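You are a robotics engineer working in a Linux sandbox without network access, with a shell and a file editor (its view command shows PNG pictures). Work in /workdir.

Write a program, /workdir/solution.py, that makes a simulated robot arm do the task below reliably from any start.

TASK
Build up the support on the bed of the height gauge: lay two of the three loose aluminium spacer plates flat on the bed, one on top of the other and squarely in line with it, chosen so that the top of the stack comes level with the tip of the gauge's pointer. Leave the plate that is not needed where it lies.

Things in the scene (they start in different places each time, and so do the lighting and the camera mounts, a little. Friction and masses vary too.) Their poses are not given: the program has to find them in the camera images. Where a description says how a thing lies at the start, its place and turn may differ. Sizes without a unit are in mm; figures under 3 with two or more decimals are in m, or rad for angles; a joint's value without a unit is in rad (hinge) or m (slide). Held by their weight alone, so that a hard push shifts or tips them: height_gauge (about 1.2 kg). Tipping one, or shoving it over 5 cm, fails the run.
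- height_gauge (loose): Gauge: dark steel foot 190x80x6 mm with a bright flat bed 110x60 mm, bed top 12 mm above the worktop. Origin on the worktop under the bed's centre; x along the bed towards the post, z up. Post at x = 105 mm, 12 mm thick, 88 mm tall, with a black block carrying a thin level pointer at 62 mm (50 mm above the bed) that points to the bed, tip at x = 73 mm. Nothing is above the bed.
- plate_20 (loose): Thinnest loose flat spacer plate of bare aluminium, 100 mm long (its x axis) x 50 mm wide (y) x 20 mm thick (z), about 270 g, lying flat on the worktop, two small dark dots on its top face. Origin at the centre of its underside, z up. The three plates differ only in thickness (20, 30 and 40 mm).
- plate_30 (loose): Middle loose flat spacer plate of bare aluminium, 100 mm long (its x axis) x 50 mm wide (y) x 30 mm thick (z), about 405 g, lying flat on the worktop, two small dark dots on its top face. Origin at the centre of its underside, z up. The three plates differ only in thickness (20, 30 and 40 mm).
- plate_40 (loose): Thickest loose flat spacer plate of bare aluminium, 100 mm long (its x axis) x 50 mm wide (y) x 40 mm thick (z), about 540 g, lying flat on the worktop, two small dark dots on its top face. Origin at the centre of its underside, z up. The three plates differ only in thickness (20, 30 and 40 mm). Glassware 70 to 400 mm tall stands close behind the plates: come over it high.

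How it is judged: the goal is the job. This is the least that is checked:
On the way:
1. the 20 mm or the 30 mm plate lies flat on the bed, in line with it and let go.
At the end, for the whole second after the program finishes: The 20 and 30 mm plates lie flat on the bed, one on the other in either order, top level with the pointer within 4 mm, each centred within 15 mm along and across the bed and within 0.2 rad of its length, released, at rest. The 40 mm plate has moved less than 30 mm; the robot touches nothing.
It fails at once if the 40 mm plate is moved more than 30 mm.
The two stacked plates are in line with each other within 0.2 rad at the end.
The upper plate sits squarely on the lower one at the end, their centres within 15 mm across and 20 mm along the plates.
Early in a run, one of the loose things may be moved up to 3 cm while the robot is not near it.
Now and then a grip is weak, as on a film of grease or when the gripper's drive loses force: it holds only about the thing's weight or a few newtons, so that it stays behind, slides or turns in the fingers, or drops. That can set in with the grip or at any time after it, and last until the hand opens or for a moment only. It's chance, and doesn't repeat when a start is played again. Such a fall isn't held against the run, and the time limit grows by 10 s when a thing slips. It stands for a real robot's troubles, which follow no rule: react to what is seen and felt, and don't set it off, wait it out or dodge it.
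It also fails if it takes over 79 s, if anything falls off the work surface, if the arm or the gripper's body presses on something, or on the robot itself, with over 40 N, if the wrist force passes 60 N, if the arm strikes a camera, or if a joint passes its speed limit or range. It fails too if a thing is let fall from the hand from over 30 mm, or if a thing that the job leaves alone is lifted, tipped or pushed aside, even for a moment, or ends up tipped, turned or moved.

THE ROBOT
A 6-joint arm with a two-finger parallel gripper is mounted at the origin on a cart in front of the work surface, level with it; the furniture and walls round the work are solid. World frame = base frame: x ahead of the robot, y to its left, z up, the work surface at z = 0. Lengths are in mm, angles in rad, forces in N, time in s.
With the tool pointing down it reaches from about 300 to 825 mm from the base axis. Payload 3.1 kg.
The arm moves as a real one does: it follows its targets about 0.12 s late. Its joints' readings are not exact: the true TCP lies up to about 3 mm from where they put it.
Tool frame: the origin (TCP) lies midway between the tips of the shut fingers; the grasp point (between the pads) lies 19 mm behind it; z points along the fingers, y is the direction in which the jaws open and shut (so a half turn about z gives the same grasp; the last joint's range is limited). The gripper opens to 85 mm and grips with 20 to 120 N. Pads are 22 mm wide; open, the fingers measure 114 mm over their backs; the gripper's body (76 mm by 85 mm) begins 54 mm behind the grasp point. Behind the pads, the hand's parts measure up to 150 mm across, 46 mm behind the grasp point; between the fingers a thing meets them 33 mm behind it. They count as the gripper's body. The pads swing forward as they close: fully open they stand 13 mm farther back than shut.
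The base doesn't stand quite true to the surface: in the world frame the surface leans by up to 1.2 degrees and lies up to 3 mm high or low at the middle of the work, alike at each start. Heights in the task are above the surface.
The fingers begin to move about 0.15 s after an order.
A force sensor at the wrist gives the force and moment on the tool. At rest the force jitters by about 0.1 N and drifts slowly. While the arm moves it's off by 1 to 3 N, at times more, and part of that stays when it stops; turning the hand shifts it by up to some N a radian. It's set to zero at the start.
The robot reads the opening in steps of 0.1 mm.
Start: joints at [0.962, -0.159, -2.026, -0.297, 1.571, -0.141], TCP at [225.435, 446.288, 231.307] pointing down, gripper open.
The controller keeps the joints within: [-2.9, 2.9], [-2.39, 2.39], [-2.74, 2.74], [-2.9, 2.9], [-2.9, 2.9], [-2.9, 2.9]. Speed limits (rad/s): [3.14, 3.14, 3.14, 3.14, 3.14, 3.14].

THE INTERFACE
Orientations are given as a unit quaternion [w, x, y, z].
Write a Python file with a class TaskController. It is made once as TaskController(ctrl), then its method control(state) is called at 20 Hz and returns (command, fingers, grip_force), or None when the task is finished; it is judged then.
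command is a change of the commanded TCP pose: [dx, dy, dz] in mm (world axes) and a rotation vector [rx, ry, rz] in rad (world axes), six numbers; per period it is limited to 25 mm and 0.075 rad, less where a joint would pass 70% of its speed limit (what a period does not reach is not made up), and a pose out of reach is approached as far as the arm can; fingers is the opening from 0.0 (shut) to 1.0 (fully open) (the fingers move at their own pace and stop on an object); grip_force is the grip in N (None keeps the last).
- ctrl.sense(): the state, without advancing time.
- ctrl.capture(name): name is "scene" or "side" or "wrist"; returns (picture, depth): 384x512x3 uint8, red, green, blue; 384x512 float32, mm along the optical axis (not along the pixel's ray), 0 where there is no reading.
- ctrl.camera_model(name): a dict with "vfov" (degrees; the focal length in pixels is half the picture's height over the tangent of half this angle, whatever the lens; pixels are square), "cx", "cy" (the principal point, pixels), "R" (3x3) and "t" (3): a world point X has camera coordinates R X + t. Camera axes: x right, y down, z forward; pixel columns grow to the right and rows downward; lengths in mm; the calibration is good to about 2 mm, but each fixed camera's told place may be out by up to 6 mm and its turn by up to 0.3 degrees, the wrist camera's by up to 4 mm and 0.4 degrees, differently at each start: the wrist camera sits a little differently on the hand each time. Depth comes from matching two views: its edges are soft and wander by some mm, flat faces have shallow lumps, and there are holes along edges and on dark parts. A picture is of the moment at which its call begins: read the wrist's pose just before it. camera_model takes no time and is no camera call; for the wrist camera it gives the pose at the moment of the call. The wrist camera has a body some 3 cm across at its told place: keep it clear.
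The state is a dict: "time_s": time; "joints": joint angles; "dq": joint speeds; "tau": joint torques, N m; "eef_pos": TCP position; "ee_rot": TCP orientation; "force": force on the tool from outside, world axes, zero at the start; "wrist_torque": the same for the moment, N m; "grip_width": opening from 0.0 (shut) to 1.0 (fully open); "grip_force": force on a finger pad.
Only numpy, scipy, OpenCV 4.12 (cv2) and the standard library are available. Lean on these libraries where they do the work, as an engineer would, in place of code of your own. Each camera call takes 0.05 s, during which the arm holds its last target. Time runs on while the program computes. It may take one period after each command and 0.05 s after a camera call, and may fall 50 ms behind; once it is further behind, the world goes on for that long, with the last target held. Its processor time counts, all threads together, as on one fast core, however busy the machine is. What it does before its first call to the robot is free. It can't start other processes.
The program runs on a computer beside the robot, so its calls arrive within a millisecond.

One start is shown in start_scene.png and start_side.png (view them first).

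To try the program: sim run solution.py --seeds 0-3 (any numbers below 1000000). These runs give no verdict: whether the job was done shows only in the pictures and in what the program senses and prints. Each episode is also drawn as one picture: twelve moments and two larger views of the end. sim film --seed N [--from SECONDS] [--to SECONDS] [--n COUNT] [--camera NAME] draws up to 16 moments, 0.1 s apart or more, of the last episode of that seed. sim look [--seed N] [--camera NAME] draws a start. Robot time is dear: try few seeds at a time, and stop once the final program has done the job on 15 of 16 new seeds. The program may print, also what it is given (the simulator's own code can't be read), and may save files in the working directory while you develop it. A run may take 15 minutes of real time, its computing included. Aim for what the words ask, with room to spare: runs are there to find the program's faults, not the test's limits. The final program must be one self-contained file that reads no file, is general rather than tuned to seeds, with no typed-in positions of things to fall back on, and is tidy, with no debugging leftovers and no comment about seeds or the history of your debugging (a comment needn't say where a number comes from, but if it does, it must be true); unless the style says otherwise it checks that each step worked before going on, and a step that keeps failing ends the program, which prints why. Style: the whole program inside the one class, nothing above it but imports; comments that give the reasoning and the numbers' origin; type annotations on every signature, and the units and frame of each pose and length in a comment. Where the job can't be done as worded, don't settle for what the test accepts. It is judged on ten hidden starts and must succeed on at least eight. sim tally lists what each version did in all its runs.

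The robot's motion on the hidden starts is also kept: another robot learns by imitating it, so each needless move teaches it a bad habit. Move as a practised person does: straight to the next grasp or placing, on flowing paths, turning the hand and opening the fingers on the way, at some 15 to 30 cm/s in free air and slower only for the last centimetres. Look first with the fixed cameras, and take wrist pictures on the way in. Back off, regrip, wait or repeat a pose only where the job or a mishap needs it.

View /workdir/start_scene.png

View /workdir/start_side.png

```bash
cd /workdir; ls -la; sim --help; nproc; python3 -c "import scipy,numpy,cv2;print(scipy.__version__,numpy.__version__,cv2.__version__)"; python3 -c "import matplotlib"
```

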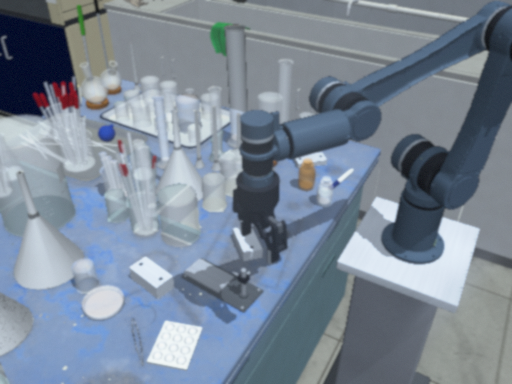

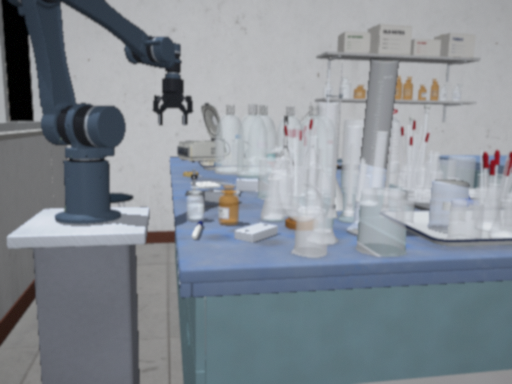

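```text
total 492
drwxr-xr-x  3 agent agent   4096 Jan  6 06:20 .
drwxr-xr-x 23 root  root    4096 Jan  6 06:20 ..
drwxr-xr-x  2 agent agent   4096 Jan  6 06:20 pics
-rw-r--r--  1 agent agent 269069 Jan  1  1970 start_scene.png
-rw-r--r--  1 agent agent 220672 Jan  1  1970 start_side.png
usage: sim [-h] {run,look,film,tally} ...

positional arguments:
  {run,look,film,tally}

options:
  -h, --help            show this help message and exit
4
1.16.1 2.3.5 4.12.0
Traceback (most recent call last):
  File "<string>", line 1, in <module>
    import matplotlib
ModuleNotFoundError: No module named 'matplotlib'
```

```bash
cd /workdir; sim run --help; sim look --help; sim film --help; mkdir -p data; cat > probe.py <<'E'
import numpy as np, pickle, time, os
class TaskController:
    def __init__(self, ctrl):
        d={'s':ctrl.sense()}
        for n in ['scene','side','wrist']:
            d[n]=(ctrl.capture(n),ctrl.camera_model(n))
        d['scene2']=(ctrl.capture('scene'),ctrl.camera_model('scene'))
        k=len(os.listdir('/workdir/data'))
        pickle.dump(d,open(f'/workdir/data/p{k}.pkl','wb'))
        print(k,d['s'],[d[n][1] for n in ['scene','side','wrist']])
    def control(self,s): return None
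E
sim run probe.py --seeds 0-5; ls data pics
```

```text
usage: sim run [-h] [--seeds SEEDS] [--film] program

positional arguments:
  program

options:
  -h, --help     show this help message and exit
  --seeds SEEDS
  --film
usage: sim look [-h] [--seed SEED] [--camera CAMERA]

options:
  -h, --help       show this help message and exit
  --seed SEED
  --camera CAMERA
usage: sim film [-h] [--seed SEED] [--from START] [--to STOP] [--n N]
                [--camera CAMERA]

options:
  -h, --help       show this help message and exit
  --seed SEED
  --from START
  --to STOP
  --n N
  --camera CAMERA
seed 0: ran (1.5 s)
  peaks (forces smoothed over 0.04 s; joint_speed as a share of its limit): {'wrist_N': 0.14, 'joint_speed': 0.0}
  printed:
    0 {'time_s': 0.0, 'joints': array([ 0.96664052, -0.15849713, -2.03290318, -0.28942545,  1.57436   ,
           -0.14101553]), 'dq': array([ 3.01046587e-03, -1.84267992e-03, -3.00467962e-03, -7.31312356e-04,
           -1.91030927e-03, -7.43784662e-05]), 'tau': array([-2.26243690e-01, -2.34009814e+01,  1.82269309e+01, -4.45932078e+00,
           -1.67409998e-02,  1.39646711e-02]), 'eef_pos': array([220.40726976, 444.50664867, 226.07553774]), 'ee_rot': array([ 0.00121313,  0.85050133,  0.52592206, -0.00721114]), 'force': array([0., 0., 0.]), 'wrist_torque': array([-4.20564495e-05, -5.91747680e-04,  3.57954326e-04]), 'grip_force': 0.0, 'grip_width': 0.9997306791569086} [{'vfov': 43.019411597498845, 'cx': 260.1375384919257, 'cy': 190.36113287025964, 'R': array([[-0.88959926, -0.45655938, -0.01291069],
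           [-0.26541751,  0.53975323, -0.79888672],
           [ 0.37170781, -0.70726231, -0.60134293]]), 't': array([ 387.76275084,  110.95194902, 1271.27431315])}, {'vfov': 45.55962174603395, 'cx': 249.38904555770307, 'cy': 196.02303027748238, 'R': array([[ 0.98308478, -0.1791676 , -0.03799064],
           [-0.06228294, -0.13197412, -0.98929453],
           [ 0.17223574,  0.97492656, -0.14090084]]), 't': array([-413.94145251,   73.3409854 , 1194.69517142])}, {'vfov': 65.8127865940107, 'cx': 257.01917815865045, 'cy': 190.45890514070607, 'R': array([[ 0.89495377, -0.44611014, -0.00659465],
           [-0.42250001, -0.85215302,  0.30875392],
           [-0.14335791, -0.27353424, -0.95111909]]), 't': array([-12.05490762, 432.58730563, 526.66871145])}]
seed 1: ran (1.5 s)
  peaks (forces smoothed over 0.04 s; joint_speed as a share of its limit): {'wrist_N': 0.14, 'joint_speed': 0.0}
  printed:
    2 {'time_s': 0.0, 'joints': array([ 0.9666475 , -0.15849074, -2.03291292, -0.2894324 ,  1.57436198,
           -0.14099706]), 'dq': array([ 0.00109233, -0.00049053, -0.00259557,  0.00030767,  0.00342726,
            0.00234586]), 'tau': array([-2.18700777e-01, -2.34465934e+01,  1.82441464e+01, -4.45415518e+00,
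            2.16960048e-02,  3.24427443e-02]), 'eef_pos': array([220.40279801, 444.50701125, 226.06851828]), 'ee_rot': array([ 0.00121416,  0.85050433,  0.52591715, -0.00721572]), 'force': array([0., 0., 0.]), 'wrist_torque': array([0.00685869, 0.0045722 , 0.00258443]), 'grip_force': 0.0, 'grip_width': 0.9997306791569086} [{'vfov': 43.019411597498845, 'cx': 260.1375384919257, 'cy': 190.36113287025964, 'R': array([[-0.86974261, -0.49349872,  0.00260992],
           [-0.29977507,  0.52410806, -0.79714845],
           [ 0.39202386, -0.69409636, -0.60377772]]), 't': array([ 437.08268922,  119.32378131, 1269.955219  ])}, {'vfov': 45.55962174603395, 'cx': 249.38904555770307, 'cy': 196.02303027748238, 'R': array([[ 0.98564614, -0.1667905 , -0.02612696],
           [-0.05440892, -0.16732722, -0.98439894],
           [ 0.15981664,  0.97169055, -0.17400032]]), 't': array([-418.17353367,   51.58096354, 1197.2447893 ])}, {'vfov': 65.8127865940107, 'cx': 257.01917815865045, 'cy': 190.45890514070607, 'R': array([[ 0.89495377, -0.44611014, -0.00659465],
           [-0.42250001, -0.85215302,  0.30875392],
           [-0.14335791, -0.27353424, -0.95111909]]), 't': array([-12.05372071, 432.58746124, 526.66859863])}]
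seed 2: ran (1.5 s)
  peaks (forces smoothed over 0.04 s; joint_speed as a share of its limit): {'wrist_N': 0.14, 'joint_speed': 0.0}
  printed:
    1 {'time_s': 0.0, 'joints': array([ 0.96665689, -0.1584905 , -2.03290843, -0.2894261 ,  1.57435438,
           -0.14099146]), 'dq': array([ 0.00074643, -0.00222234,  0.00153694,  0.00142389,  0.00208323,
           -0.00211395]), 'tau': array([-2.26118734e-01, -2.34772542e+01,  1.82255716e+01, -4.46001420e+00,
           -1.35848061e-02, -2.50044103e-02]), 'eef_pos': array([220.40010352, 444.50812072, 226.06955198]), 'ee_rot': array([ 0.0012181 ,  0.85050332,  0.52591878, -0.00721513]), 'force': array([0., 0., 0.]), 'wrist_torque': array([-0.00010529,  0.00099642,  0.00075139]), 'grip_force': 0.0, 'grip_width': 0.9997306791569086} [{'vfov': 43.019411597498845, 'cx': 260.1375384919257, 'cy': 190.36113287025964, 'R': array([[-0.87338853, -0.48694475,  0.00879136],
           [-0.30108849,  0.52567077, -0.795623  ],
           [ 0.38280309, -0.69753498, -0.60572828]]), 't': array([ 397.37522884,  124.68050728, 1272.95179316])}, {'vfov': 45.55962174603395, 'cx': 249.38904555770307, 'cy': 196.02303027748238, 'R': array([[ 0.98507843, -0.16903608, -0.03236191],
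           [-0.05566213, -0.1349798 , -0.98928367],
           [ 0.16285643,  0.97632334, -0.14237459]]), 't': array([-425.19331236,   87.30641191, 1197.74036618])}, {'vfov': 65.8127865940107, 'cx': 257.01917815865045, 'cy': 190.45890514070607, 'R': array([[ 0.89495377, -0.44611014, -0.00659465],
           [-0.42250001, -0.85215302,  0.30875392],
           [-0.14335791, -0.27353424, -0.95111909]]), 't': array([-12.05050723, 432.58753364, 526.66753703])}]
seed 3: ran (1.5 s)
  peaks (forces smoothed over 0.04 s; joint_speed as a share of its limit): {'wrist_N': 0.14, 'joint_speed': 0.0}
  printed:
    3 {'time_s': 0.0, 'joints': array([ 0.96665012, -0.15849175, -2.0329154 , -0.28942689,  1.57437137,
           -0.14100074]), 'dq': array([ 2.89633913e-04,  4.06401084e-04,  7.66087039e-05,  1.97604382e-03,
           -1.45443904e-04, -1.46257114e-03]), 'tau': array([-2.55231307e-01, -2.35287675e+01,  1.82177353e+01, -4.42099061e+00,
            2.82912204e-03, -4.93686951e-03]), 'eef_pos': array([220.39861955, 444.50707257, 226.06654939]), 'ee_rot': array([ 0.00121125,  0.85050266,  0.52591978, -0.0072208 ]), 'force': array([0., 0., 0.]), 'wrist_torque': array([-0.00539947,  0.00084571,  0.00411615]), 'grip_force': 0.0, 'grip_width': 0.9997306791569086} [{'vfov': 43.019411597498845, 'cx': 260.1375384919257, 'cy': 190.36113287025964, 'R': array([[-0.86639243, -0.49873482,  0.0250546 ],
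           [-0.31768366,  0.51177395, -0.79822585],
           [ 0.38528073, -0.69953628, -0.60183698]]), 't': array([ 409.99718783,  139.84261566, 1278.85905022])}, {'vfov': 45.55962174603395, 'cx': 249.38904555770307, 'cy': 196.02303027748238, 'R': array([[ 0.98393467, -0.17800698,  0.01364105],
           [-0.015969  , -0.16385524, -0.98635513],
           [ 0.17781326,  0.97029118, -0.16406544]]), 't': array([-424.81709495,   38.28087803, 1198.14259077])}, {'vfov': 65.8127865940107, 'cx': 257.01917815865045, 'cy': 190.45890514070607, 'R': array([[ 0.89495377, -0.44611014, -0.00659465],
           [-0.42250001, -0.85215302,  0.30875392],
           [-0.14335791, -0.27353424, -0.95111909]]), 't': array([-12.0535269 , 432.5875866 , 526.66880909])}]
seed 4: ran (1.5 s)
  peaks (forces smoothed over 0.04 s; joint_speed as a share of its limit): {'wrist_N': 0.14, 'joint_speed': 0.0}
  printed:
    5 {'time_s': 0.0, 'joints': array([ 0.96664914, -0.15849044, -2.0329104 , -0.2894213 ,  1.57436343,
           -0.14100122]), 'dq': array([ 0.00132026, -0.00032266, -0.00101591, -0.00081502, -0.00087772,
            0.00058543]), 'tau': array([-2.32184837e-01, -2.35042424e+01,  1.82175795e+01, -4.44622041e+00,
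           -4.46920647e-02, -1.89830013e-02]), 'eef_pos': array([220.40079129, 444.50612198, 226.06747782]), 'ee_rot': array([ 0.00121527,  0.85050278,  0.52591959, -0.00722008]), 'force': array([0., 0., 0.]), 'wrist_torque': array([ 0.00095782, -0.00179145,  0.0083831 ]), 'grip_force': 0.0, 'grip_width': 0.9997306791569086} [{'vfov': 43.019411597498845, 'cx': 260.1375384919257, 'cy': 190.36113287025964, 'R': array([[-0.87357231, -0.48649547,  0.01391311],
           [-0.30538898,  0.52566271, -0.79398758],
           [ 0.37895776, -0.69785448, -0.60777475]]), 't': array([ 417.30535402,  128.55279554, 1293.63958503])}, {'vfov': 45.55962174603395, 'cx': 249.38904555770307, 'cy': 196.02303027748238, 'R': array([[ 0.98367299, -0.17984097,  0.00668393],
           [-0.02087602, -0.15091707, -0.98832597],
           [ 0.17875022,  0.97205003, -0.1522074 ]]), 't': array([-430.83757305,   65.82892597, 1188.88582184])}, {'vfov': 65.8127865940107, 'cx': 257.01917815865045, 'cy': 190.45890514070607, 'R': array([[ 0.89495377, -0.44611014, -0.00659465],
           [-0.42250001, -0.85215302,  0.30875392],
           [-0.14335791, -0.27353424, -0.95111909]]), 't': array([-12.0543251 , 432.58738966, 526.66867263])}]
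seed 5: ran (1.5 s)
  peaks (forces smoothed over 0.04 s; joint_speed as a share of its limit): {'wrist_N': 0.14, 'joint_speed': 0.0}
  printed:
    4 {'time_s': 0.0, 'joints': array([ 0.96665065, -0.15849784, -2.03291221, -0.28943754,  1.57436476,
           -0.14100999]), 'dq': array([ 0.00237713,  0.00194789, -0.00157924, -0.00205258,  0.0012574 ,
           -0.00011799]), 'tau': array([-2.28744255e-01, -2.35679932e+01,  1.81827400e+01, -4.43018843e+00,
           -5.40277591e-02,  1.62451296e-02]), 'eef_pos': array([220.40172196, 444.50931513, 226.07344414]), 'ee_rot': array([ 0.00121025,  0.85050014,  0.52592401, -0.00721035]), 'force': array([0., 0., 0.]), 'wrist_torque': array([-0.00806782, -0.00283754, -0.0006883 ]), 'grip_force': 0.0, 'grip_width': 0.9997306791569086} [{'vfov': 43.019411597498845, 'cx': 260.1375384919257, 'cy': 190.36113287025964, 'R': array([[-0.87034594, -0.49243173, -0.00298969],
           [-0.28496688,  0.50859605, -0.81248011],
           [ 0.40161154, -0.7062868 , -0.58298124]]), 't': array([ 437.23723227,  141.45351407, 1275.05384078])}, {'vfov': 45.55962174603395, 'cx': 249.38904555770307, 'cy': 196.02303027748238, 'R': array([[ 0.98797433, -0.15055552, -0.03521033],
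           [-0.05660208, -0.14025477, -0.98849623],
           [ 0.14388514,  0.97860188, -0.14708986]]), 't': array([-409.21056631,   71.23112819, 1208.76473194])}, {'vfov': 65.8127865940107, 'cx': 257.01917815865045, 'cy': 190.45890514070607, 'R': array([[ 0.89495377, -0.44611014, -0.00659465],
           [-0.42250001, -0.85215302,  0.30875392],
           [-0.14335791, -0.27353424, -0.95111909]]), 't': array([-12.05119859, 432.58748717, 526.66769026])}]
6 run
data:
p0.pkl
p1.pkl
p2.pkl
p3.pkl
p4.pkl
p5.pkl

pics:
```

```bash
cd /workdir; cat > v.py <<'E'
import pickle,numpy as np,cv2
def cloud(dep,m):
    f=192/np.tan(np.radians(m['vfov'])/2)
    v,u=np.mgrid[:384,:512]
    P=np.stack([(u-m['cx'])/f*dep,(v-m['cy'])/f*dep,dep],-1)
    return (P-m['t'])@m['R']
def hm(z,lo=-10,hi=70):
    return cv2.applyColorMap(np.clip((z-lo)/(hi-lo)*255,0,255).astype(np.uint8),cv2.COLORMAP_TURBO)
if __name__=='__main__':
  for name in ['scene','side','wrist']:
    rows=[]
    for k in range(6):
        d=pickle.load(open(f'data/p{k}.pkl','rb'))
        (im,dep),m=d[name]
        W=cloud(dep,m); h=hm(W[...,2]); h[dep==0]=0
        r=np.hstack([im[...,::-1],h])
        rows.append(r)
    cv2.imwrite(f'{name}.png',np.vstack([np.hstack(rows[i:i+2]) for i in (0,2,4)]))
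E
python3 v.py
```

View /workdir/scene.png

View /workdir/wrist.png

View /workdir/side.png

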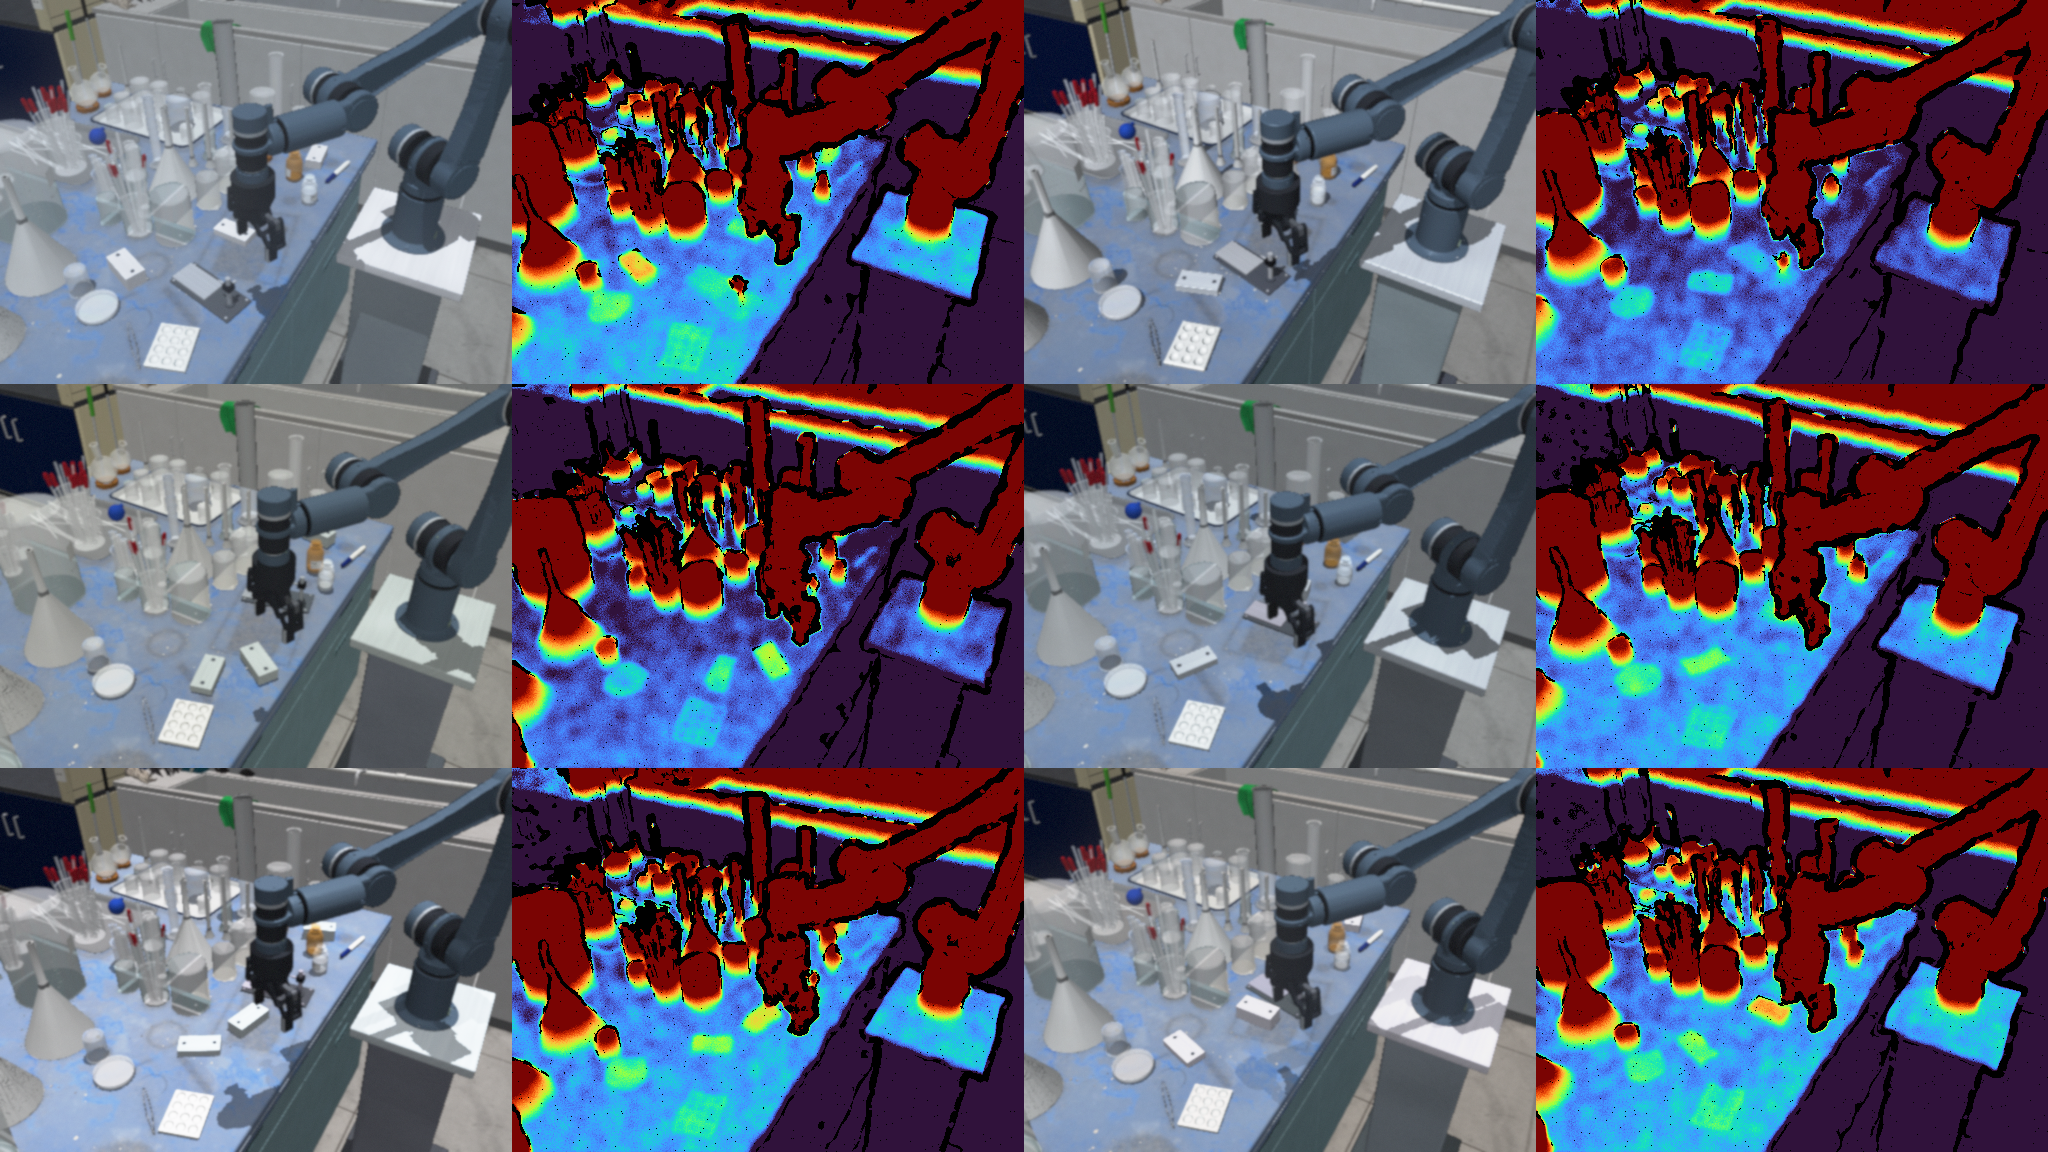

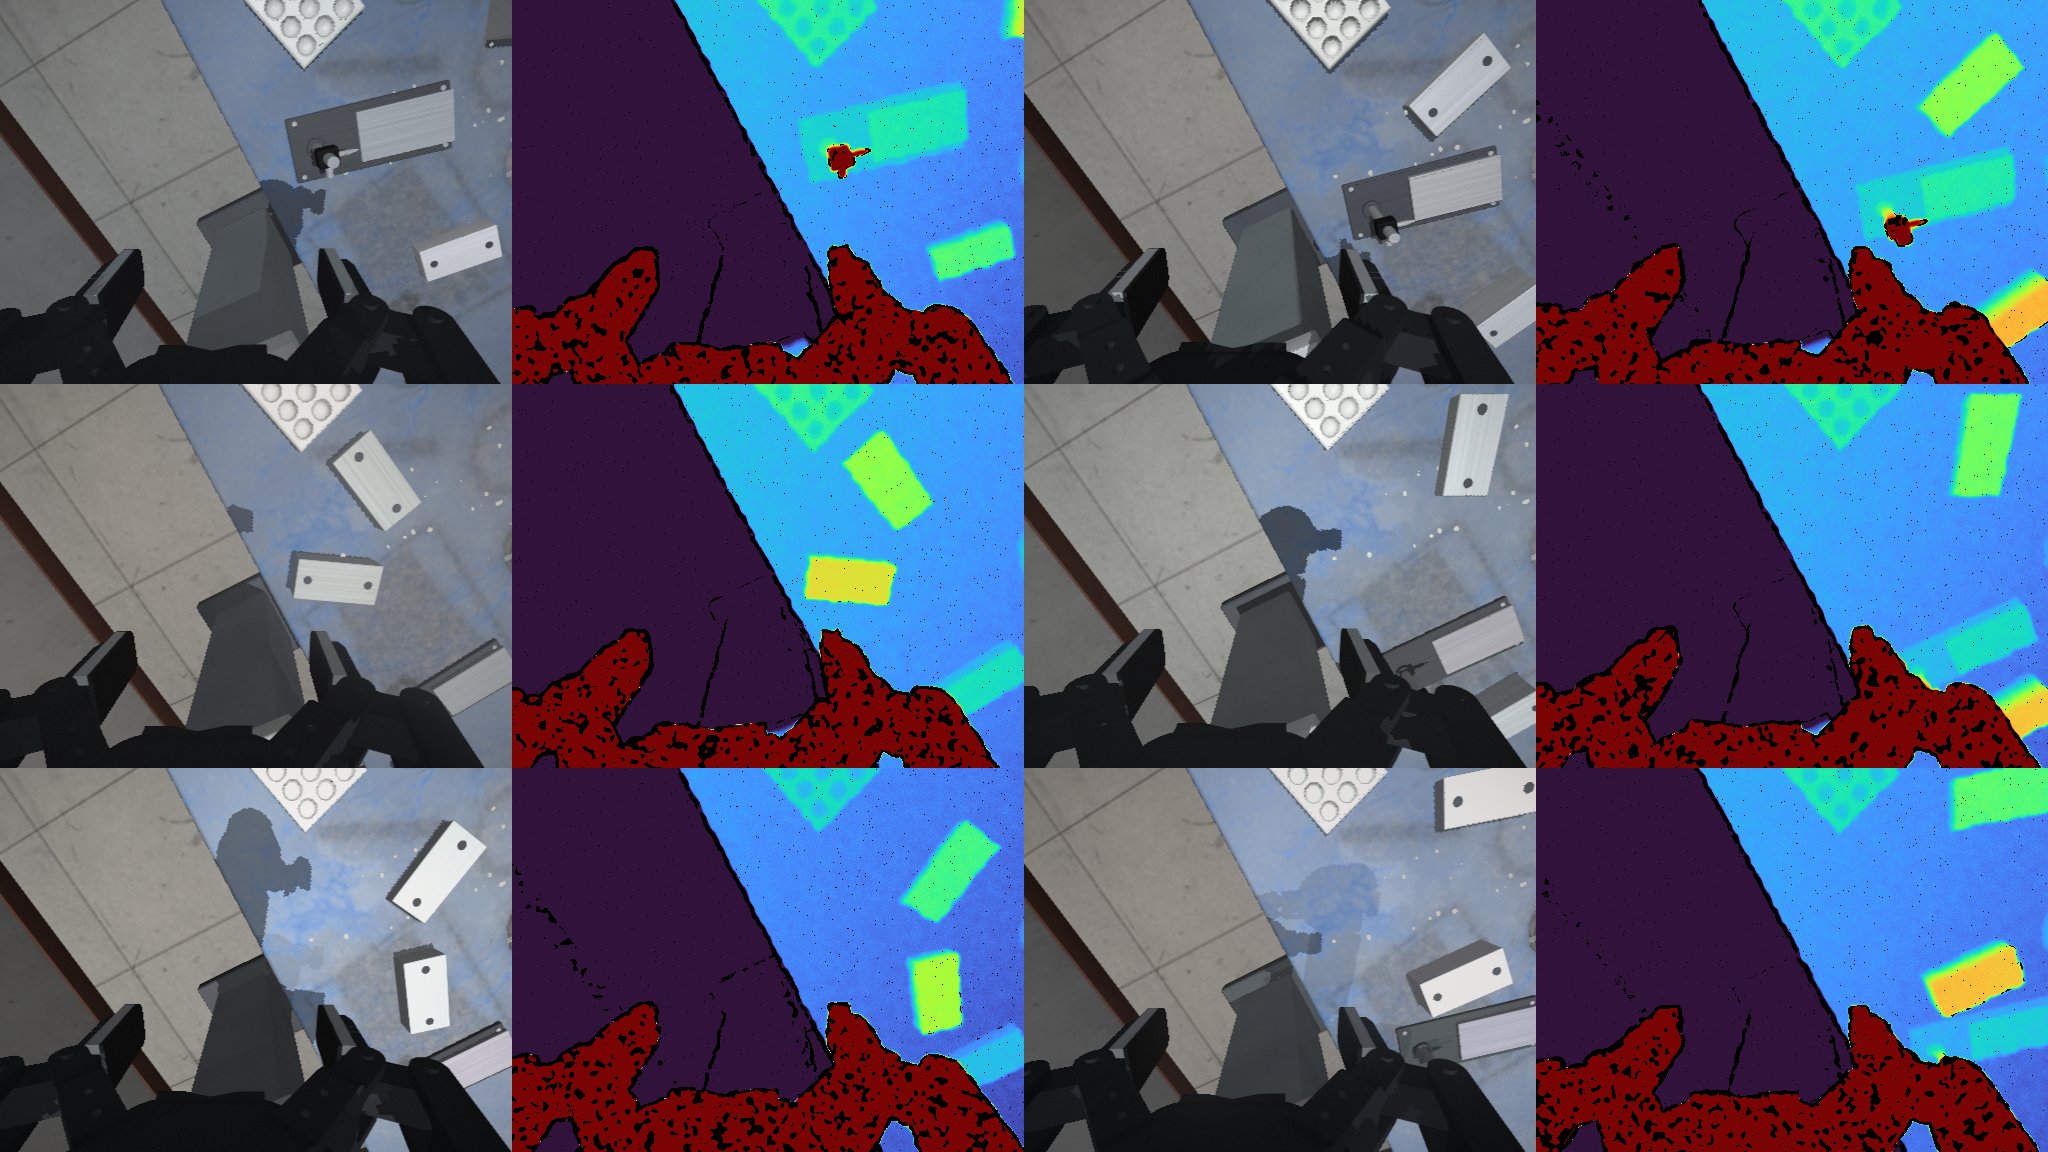

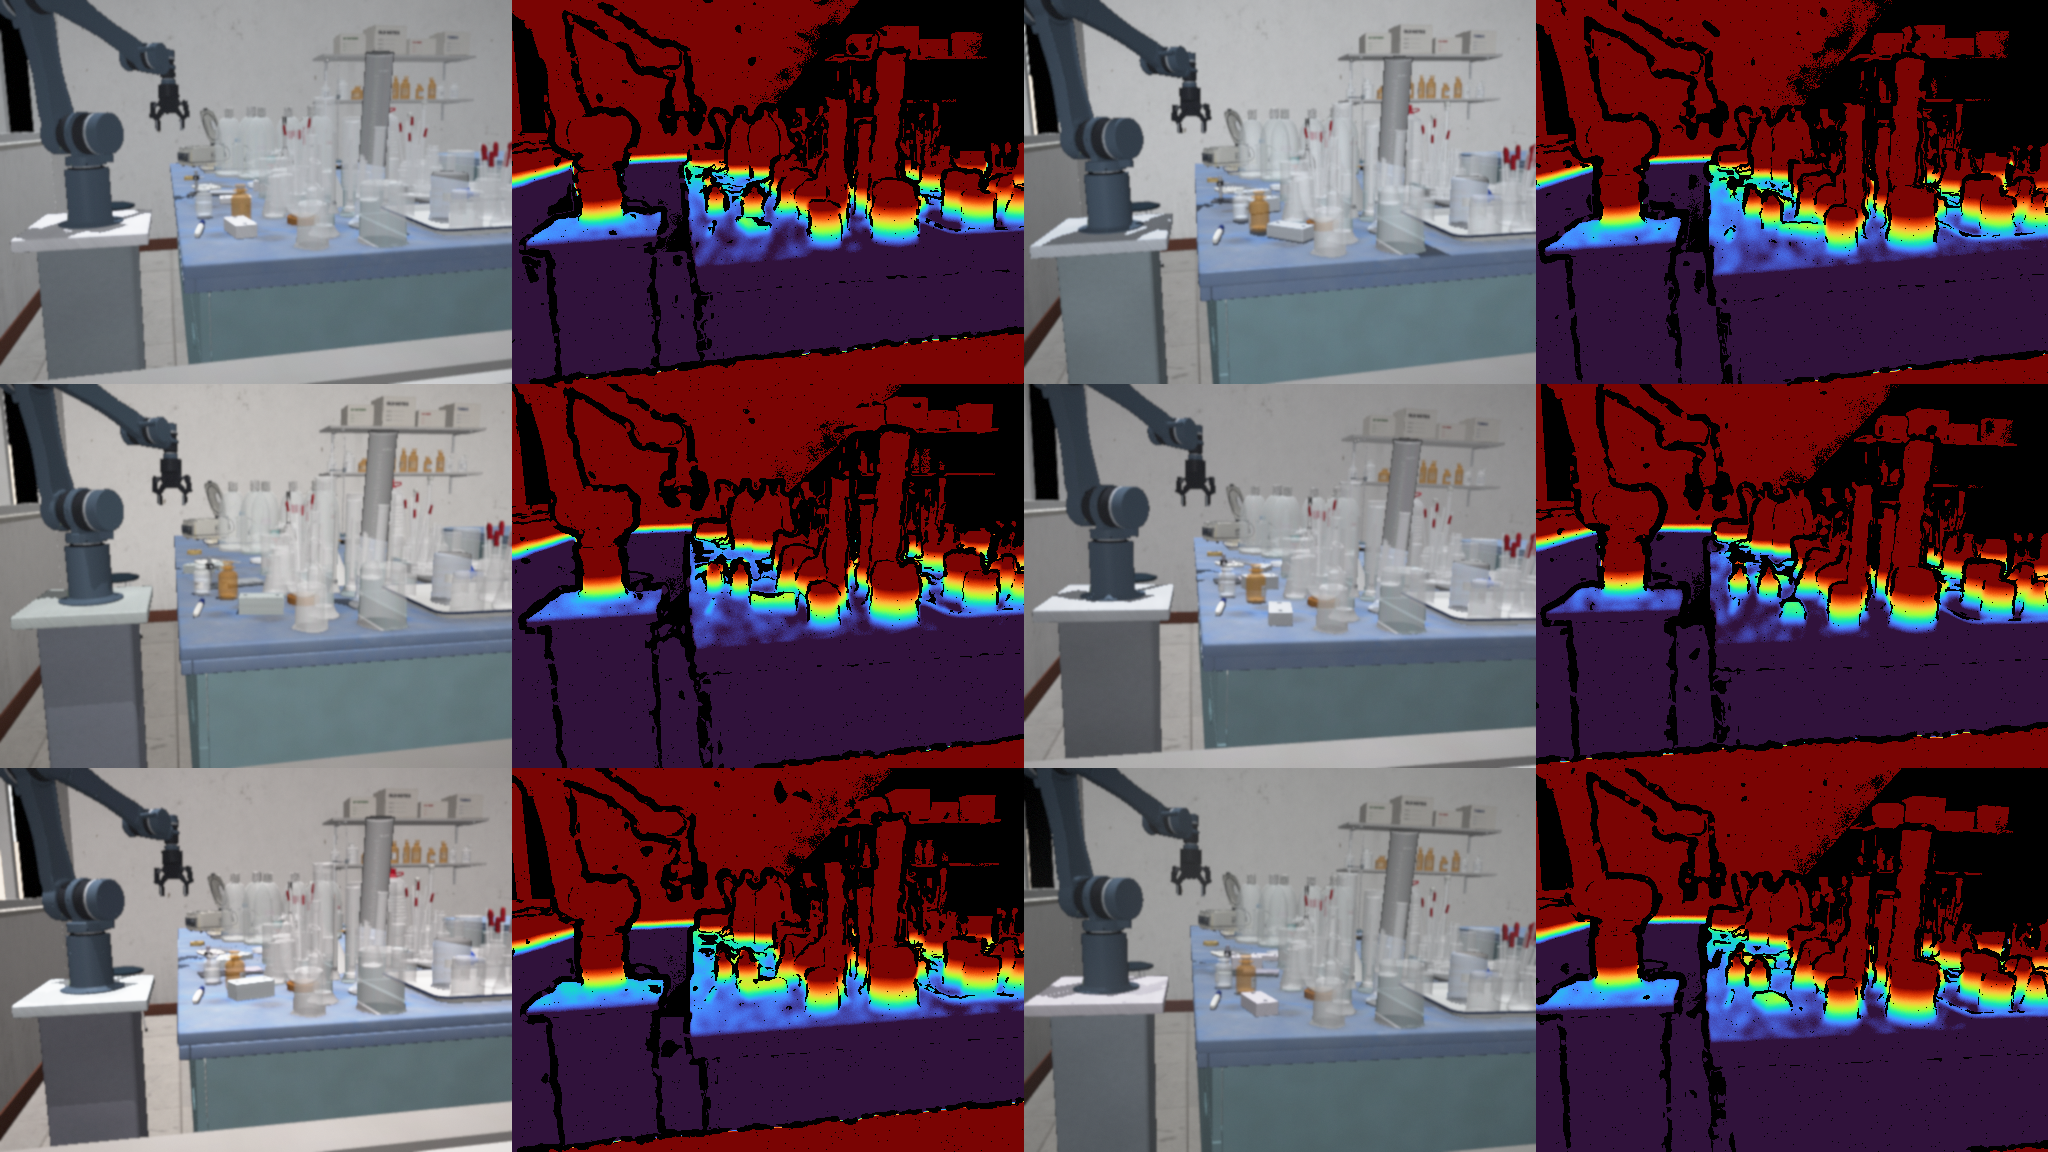

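```bash
cd /workdir; cat > top.py <<'E'
from v import *
import sys
def top(views,res=2):
    x0,x1,y0,y1=200,850,-500,650
    H=np.full(((y1-y0)//res,(x1-x0)//res),-50.);C=np.zeros(H.shape+(3,),np.uint8)
    for (im,dep),m in views:
        W=cloud(dep,m)[dep>0];c=im[dep>0]
        o=np.argsort(W[:,2]);W=W[o];c=c[o]
        ok=(W[:,2]>-20)&(W[:,2]<420)&~((W[:,2]>200)&(W[:,0]<380))
        W=W[ok];c=c[ok]
        for dx in (0,1):
          for dy in (0,1):
            i=((y1-W[:,1])/res).astype(int)+dy;j=((W[:,0]-x0)/res).astype(int)+dx
            k=(i>=0)&(i<H.shape[0])&(j>=0)&(j<H.shape[1])
            i,j,z,cc=i[k],j[k],W[k,2],c[k]
            k=z>H[i,j]
            H[i[k],j[k]]=z[k];C[i[k],j[k]]=cc[k][:,::-1]
    h=hm(H,-10,150);h[H==-50]=0
    for I in (h,C):
        for x in range(200,850,100): cv2.line(I,((x-x0)//res,0),((x-x0)//res,6),(255,255,255));cv2.putText(I,str(x),((x-x0)//res,16),0,.35,(255,255,255))
        for y in range(-400,650,100): cv2.putText(I,'-'*0+str(y),(0,(y1-y)//res),0,.35,(255,255,255))
    return np.vstack([C,h])
if __name__=='__main__':
  o=[]
  for k in range(6):
    d=pickle.load(open(f'data/p{k}.pkl','rb'))
    o.append(top([d[n] for n in ['scene','side','wrist']]))
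  cv2.imwrite('top.png',np.hstack(o))
  s=d['s']
  from scipy.spatial.transform import Rotation as Ro
  R=Ro.from_quat(s['ee_rot'],scalar_first=True).as_matrix()
  m=d['wrist'][1]
  print(R, R.T@(-m['R'].T@m['t']-s['eef_pos']), R.T@m['R'].T)
  for n in ['scene','side']:
    m=d[n][1];print(-m['R'].T@m['t'])
E
python3 top.py
```

View /workdir/top.png

```text
[[ 0.44671292  0.89460969 -0.01100313]
 [ 0.89457459 -0.44681422 -0.00966154]
 [-0.01355966 -0.00552719 -0.99989279]] [  76.008374     14.68510704 -142.34168439] [[ 7.98033889e-04 -9.55237249e-01 -2.95839756e-01]
 [ 9.99999123e-01  1.07494336e-03 -7.73367154e-04]
 [ 1.05676009e-03 -2.95838879e-01  9.55237269e-01]]
[ -86.42974628 1038.21393007  882.50478188]
[  212.66392937 -1223.20403923   248.89734989]
```

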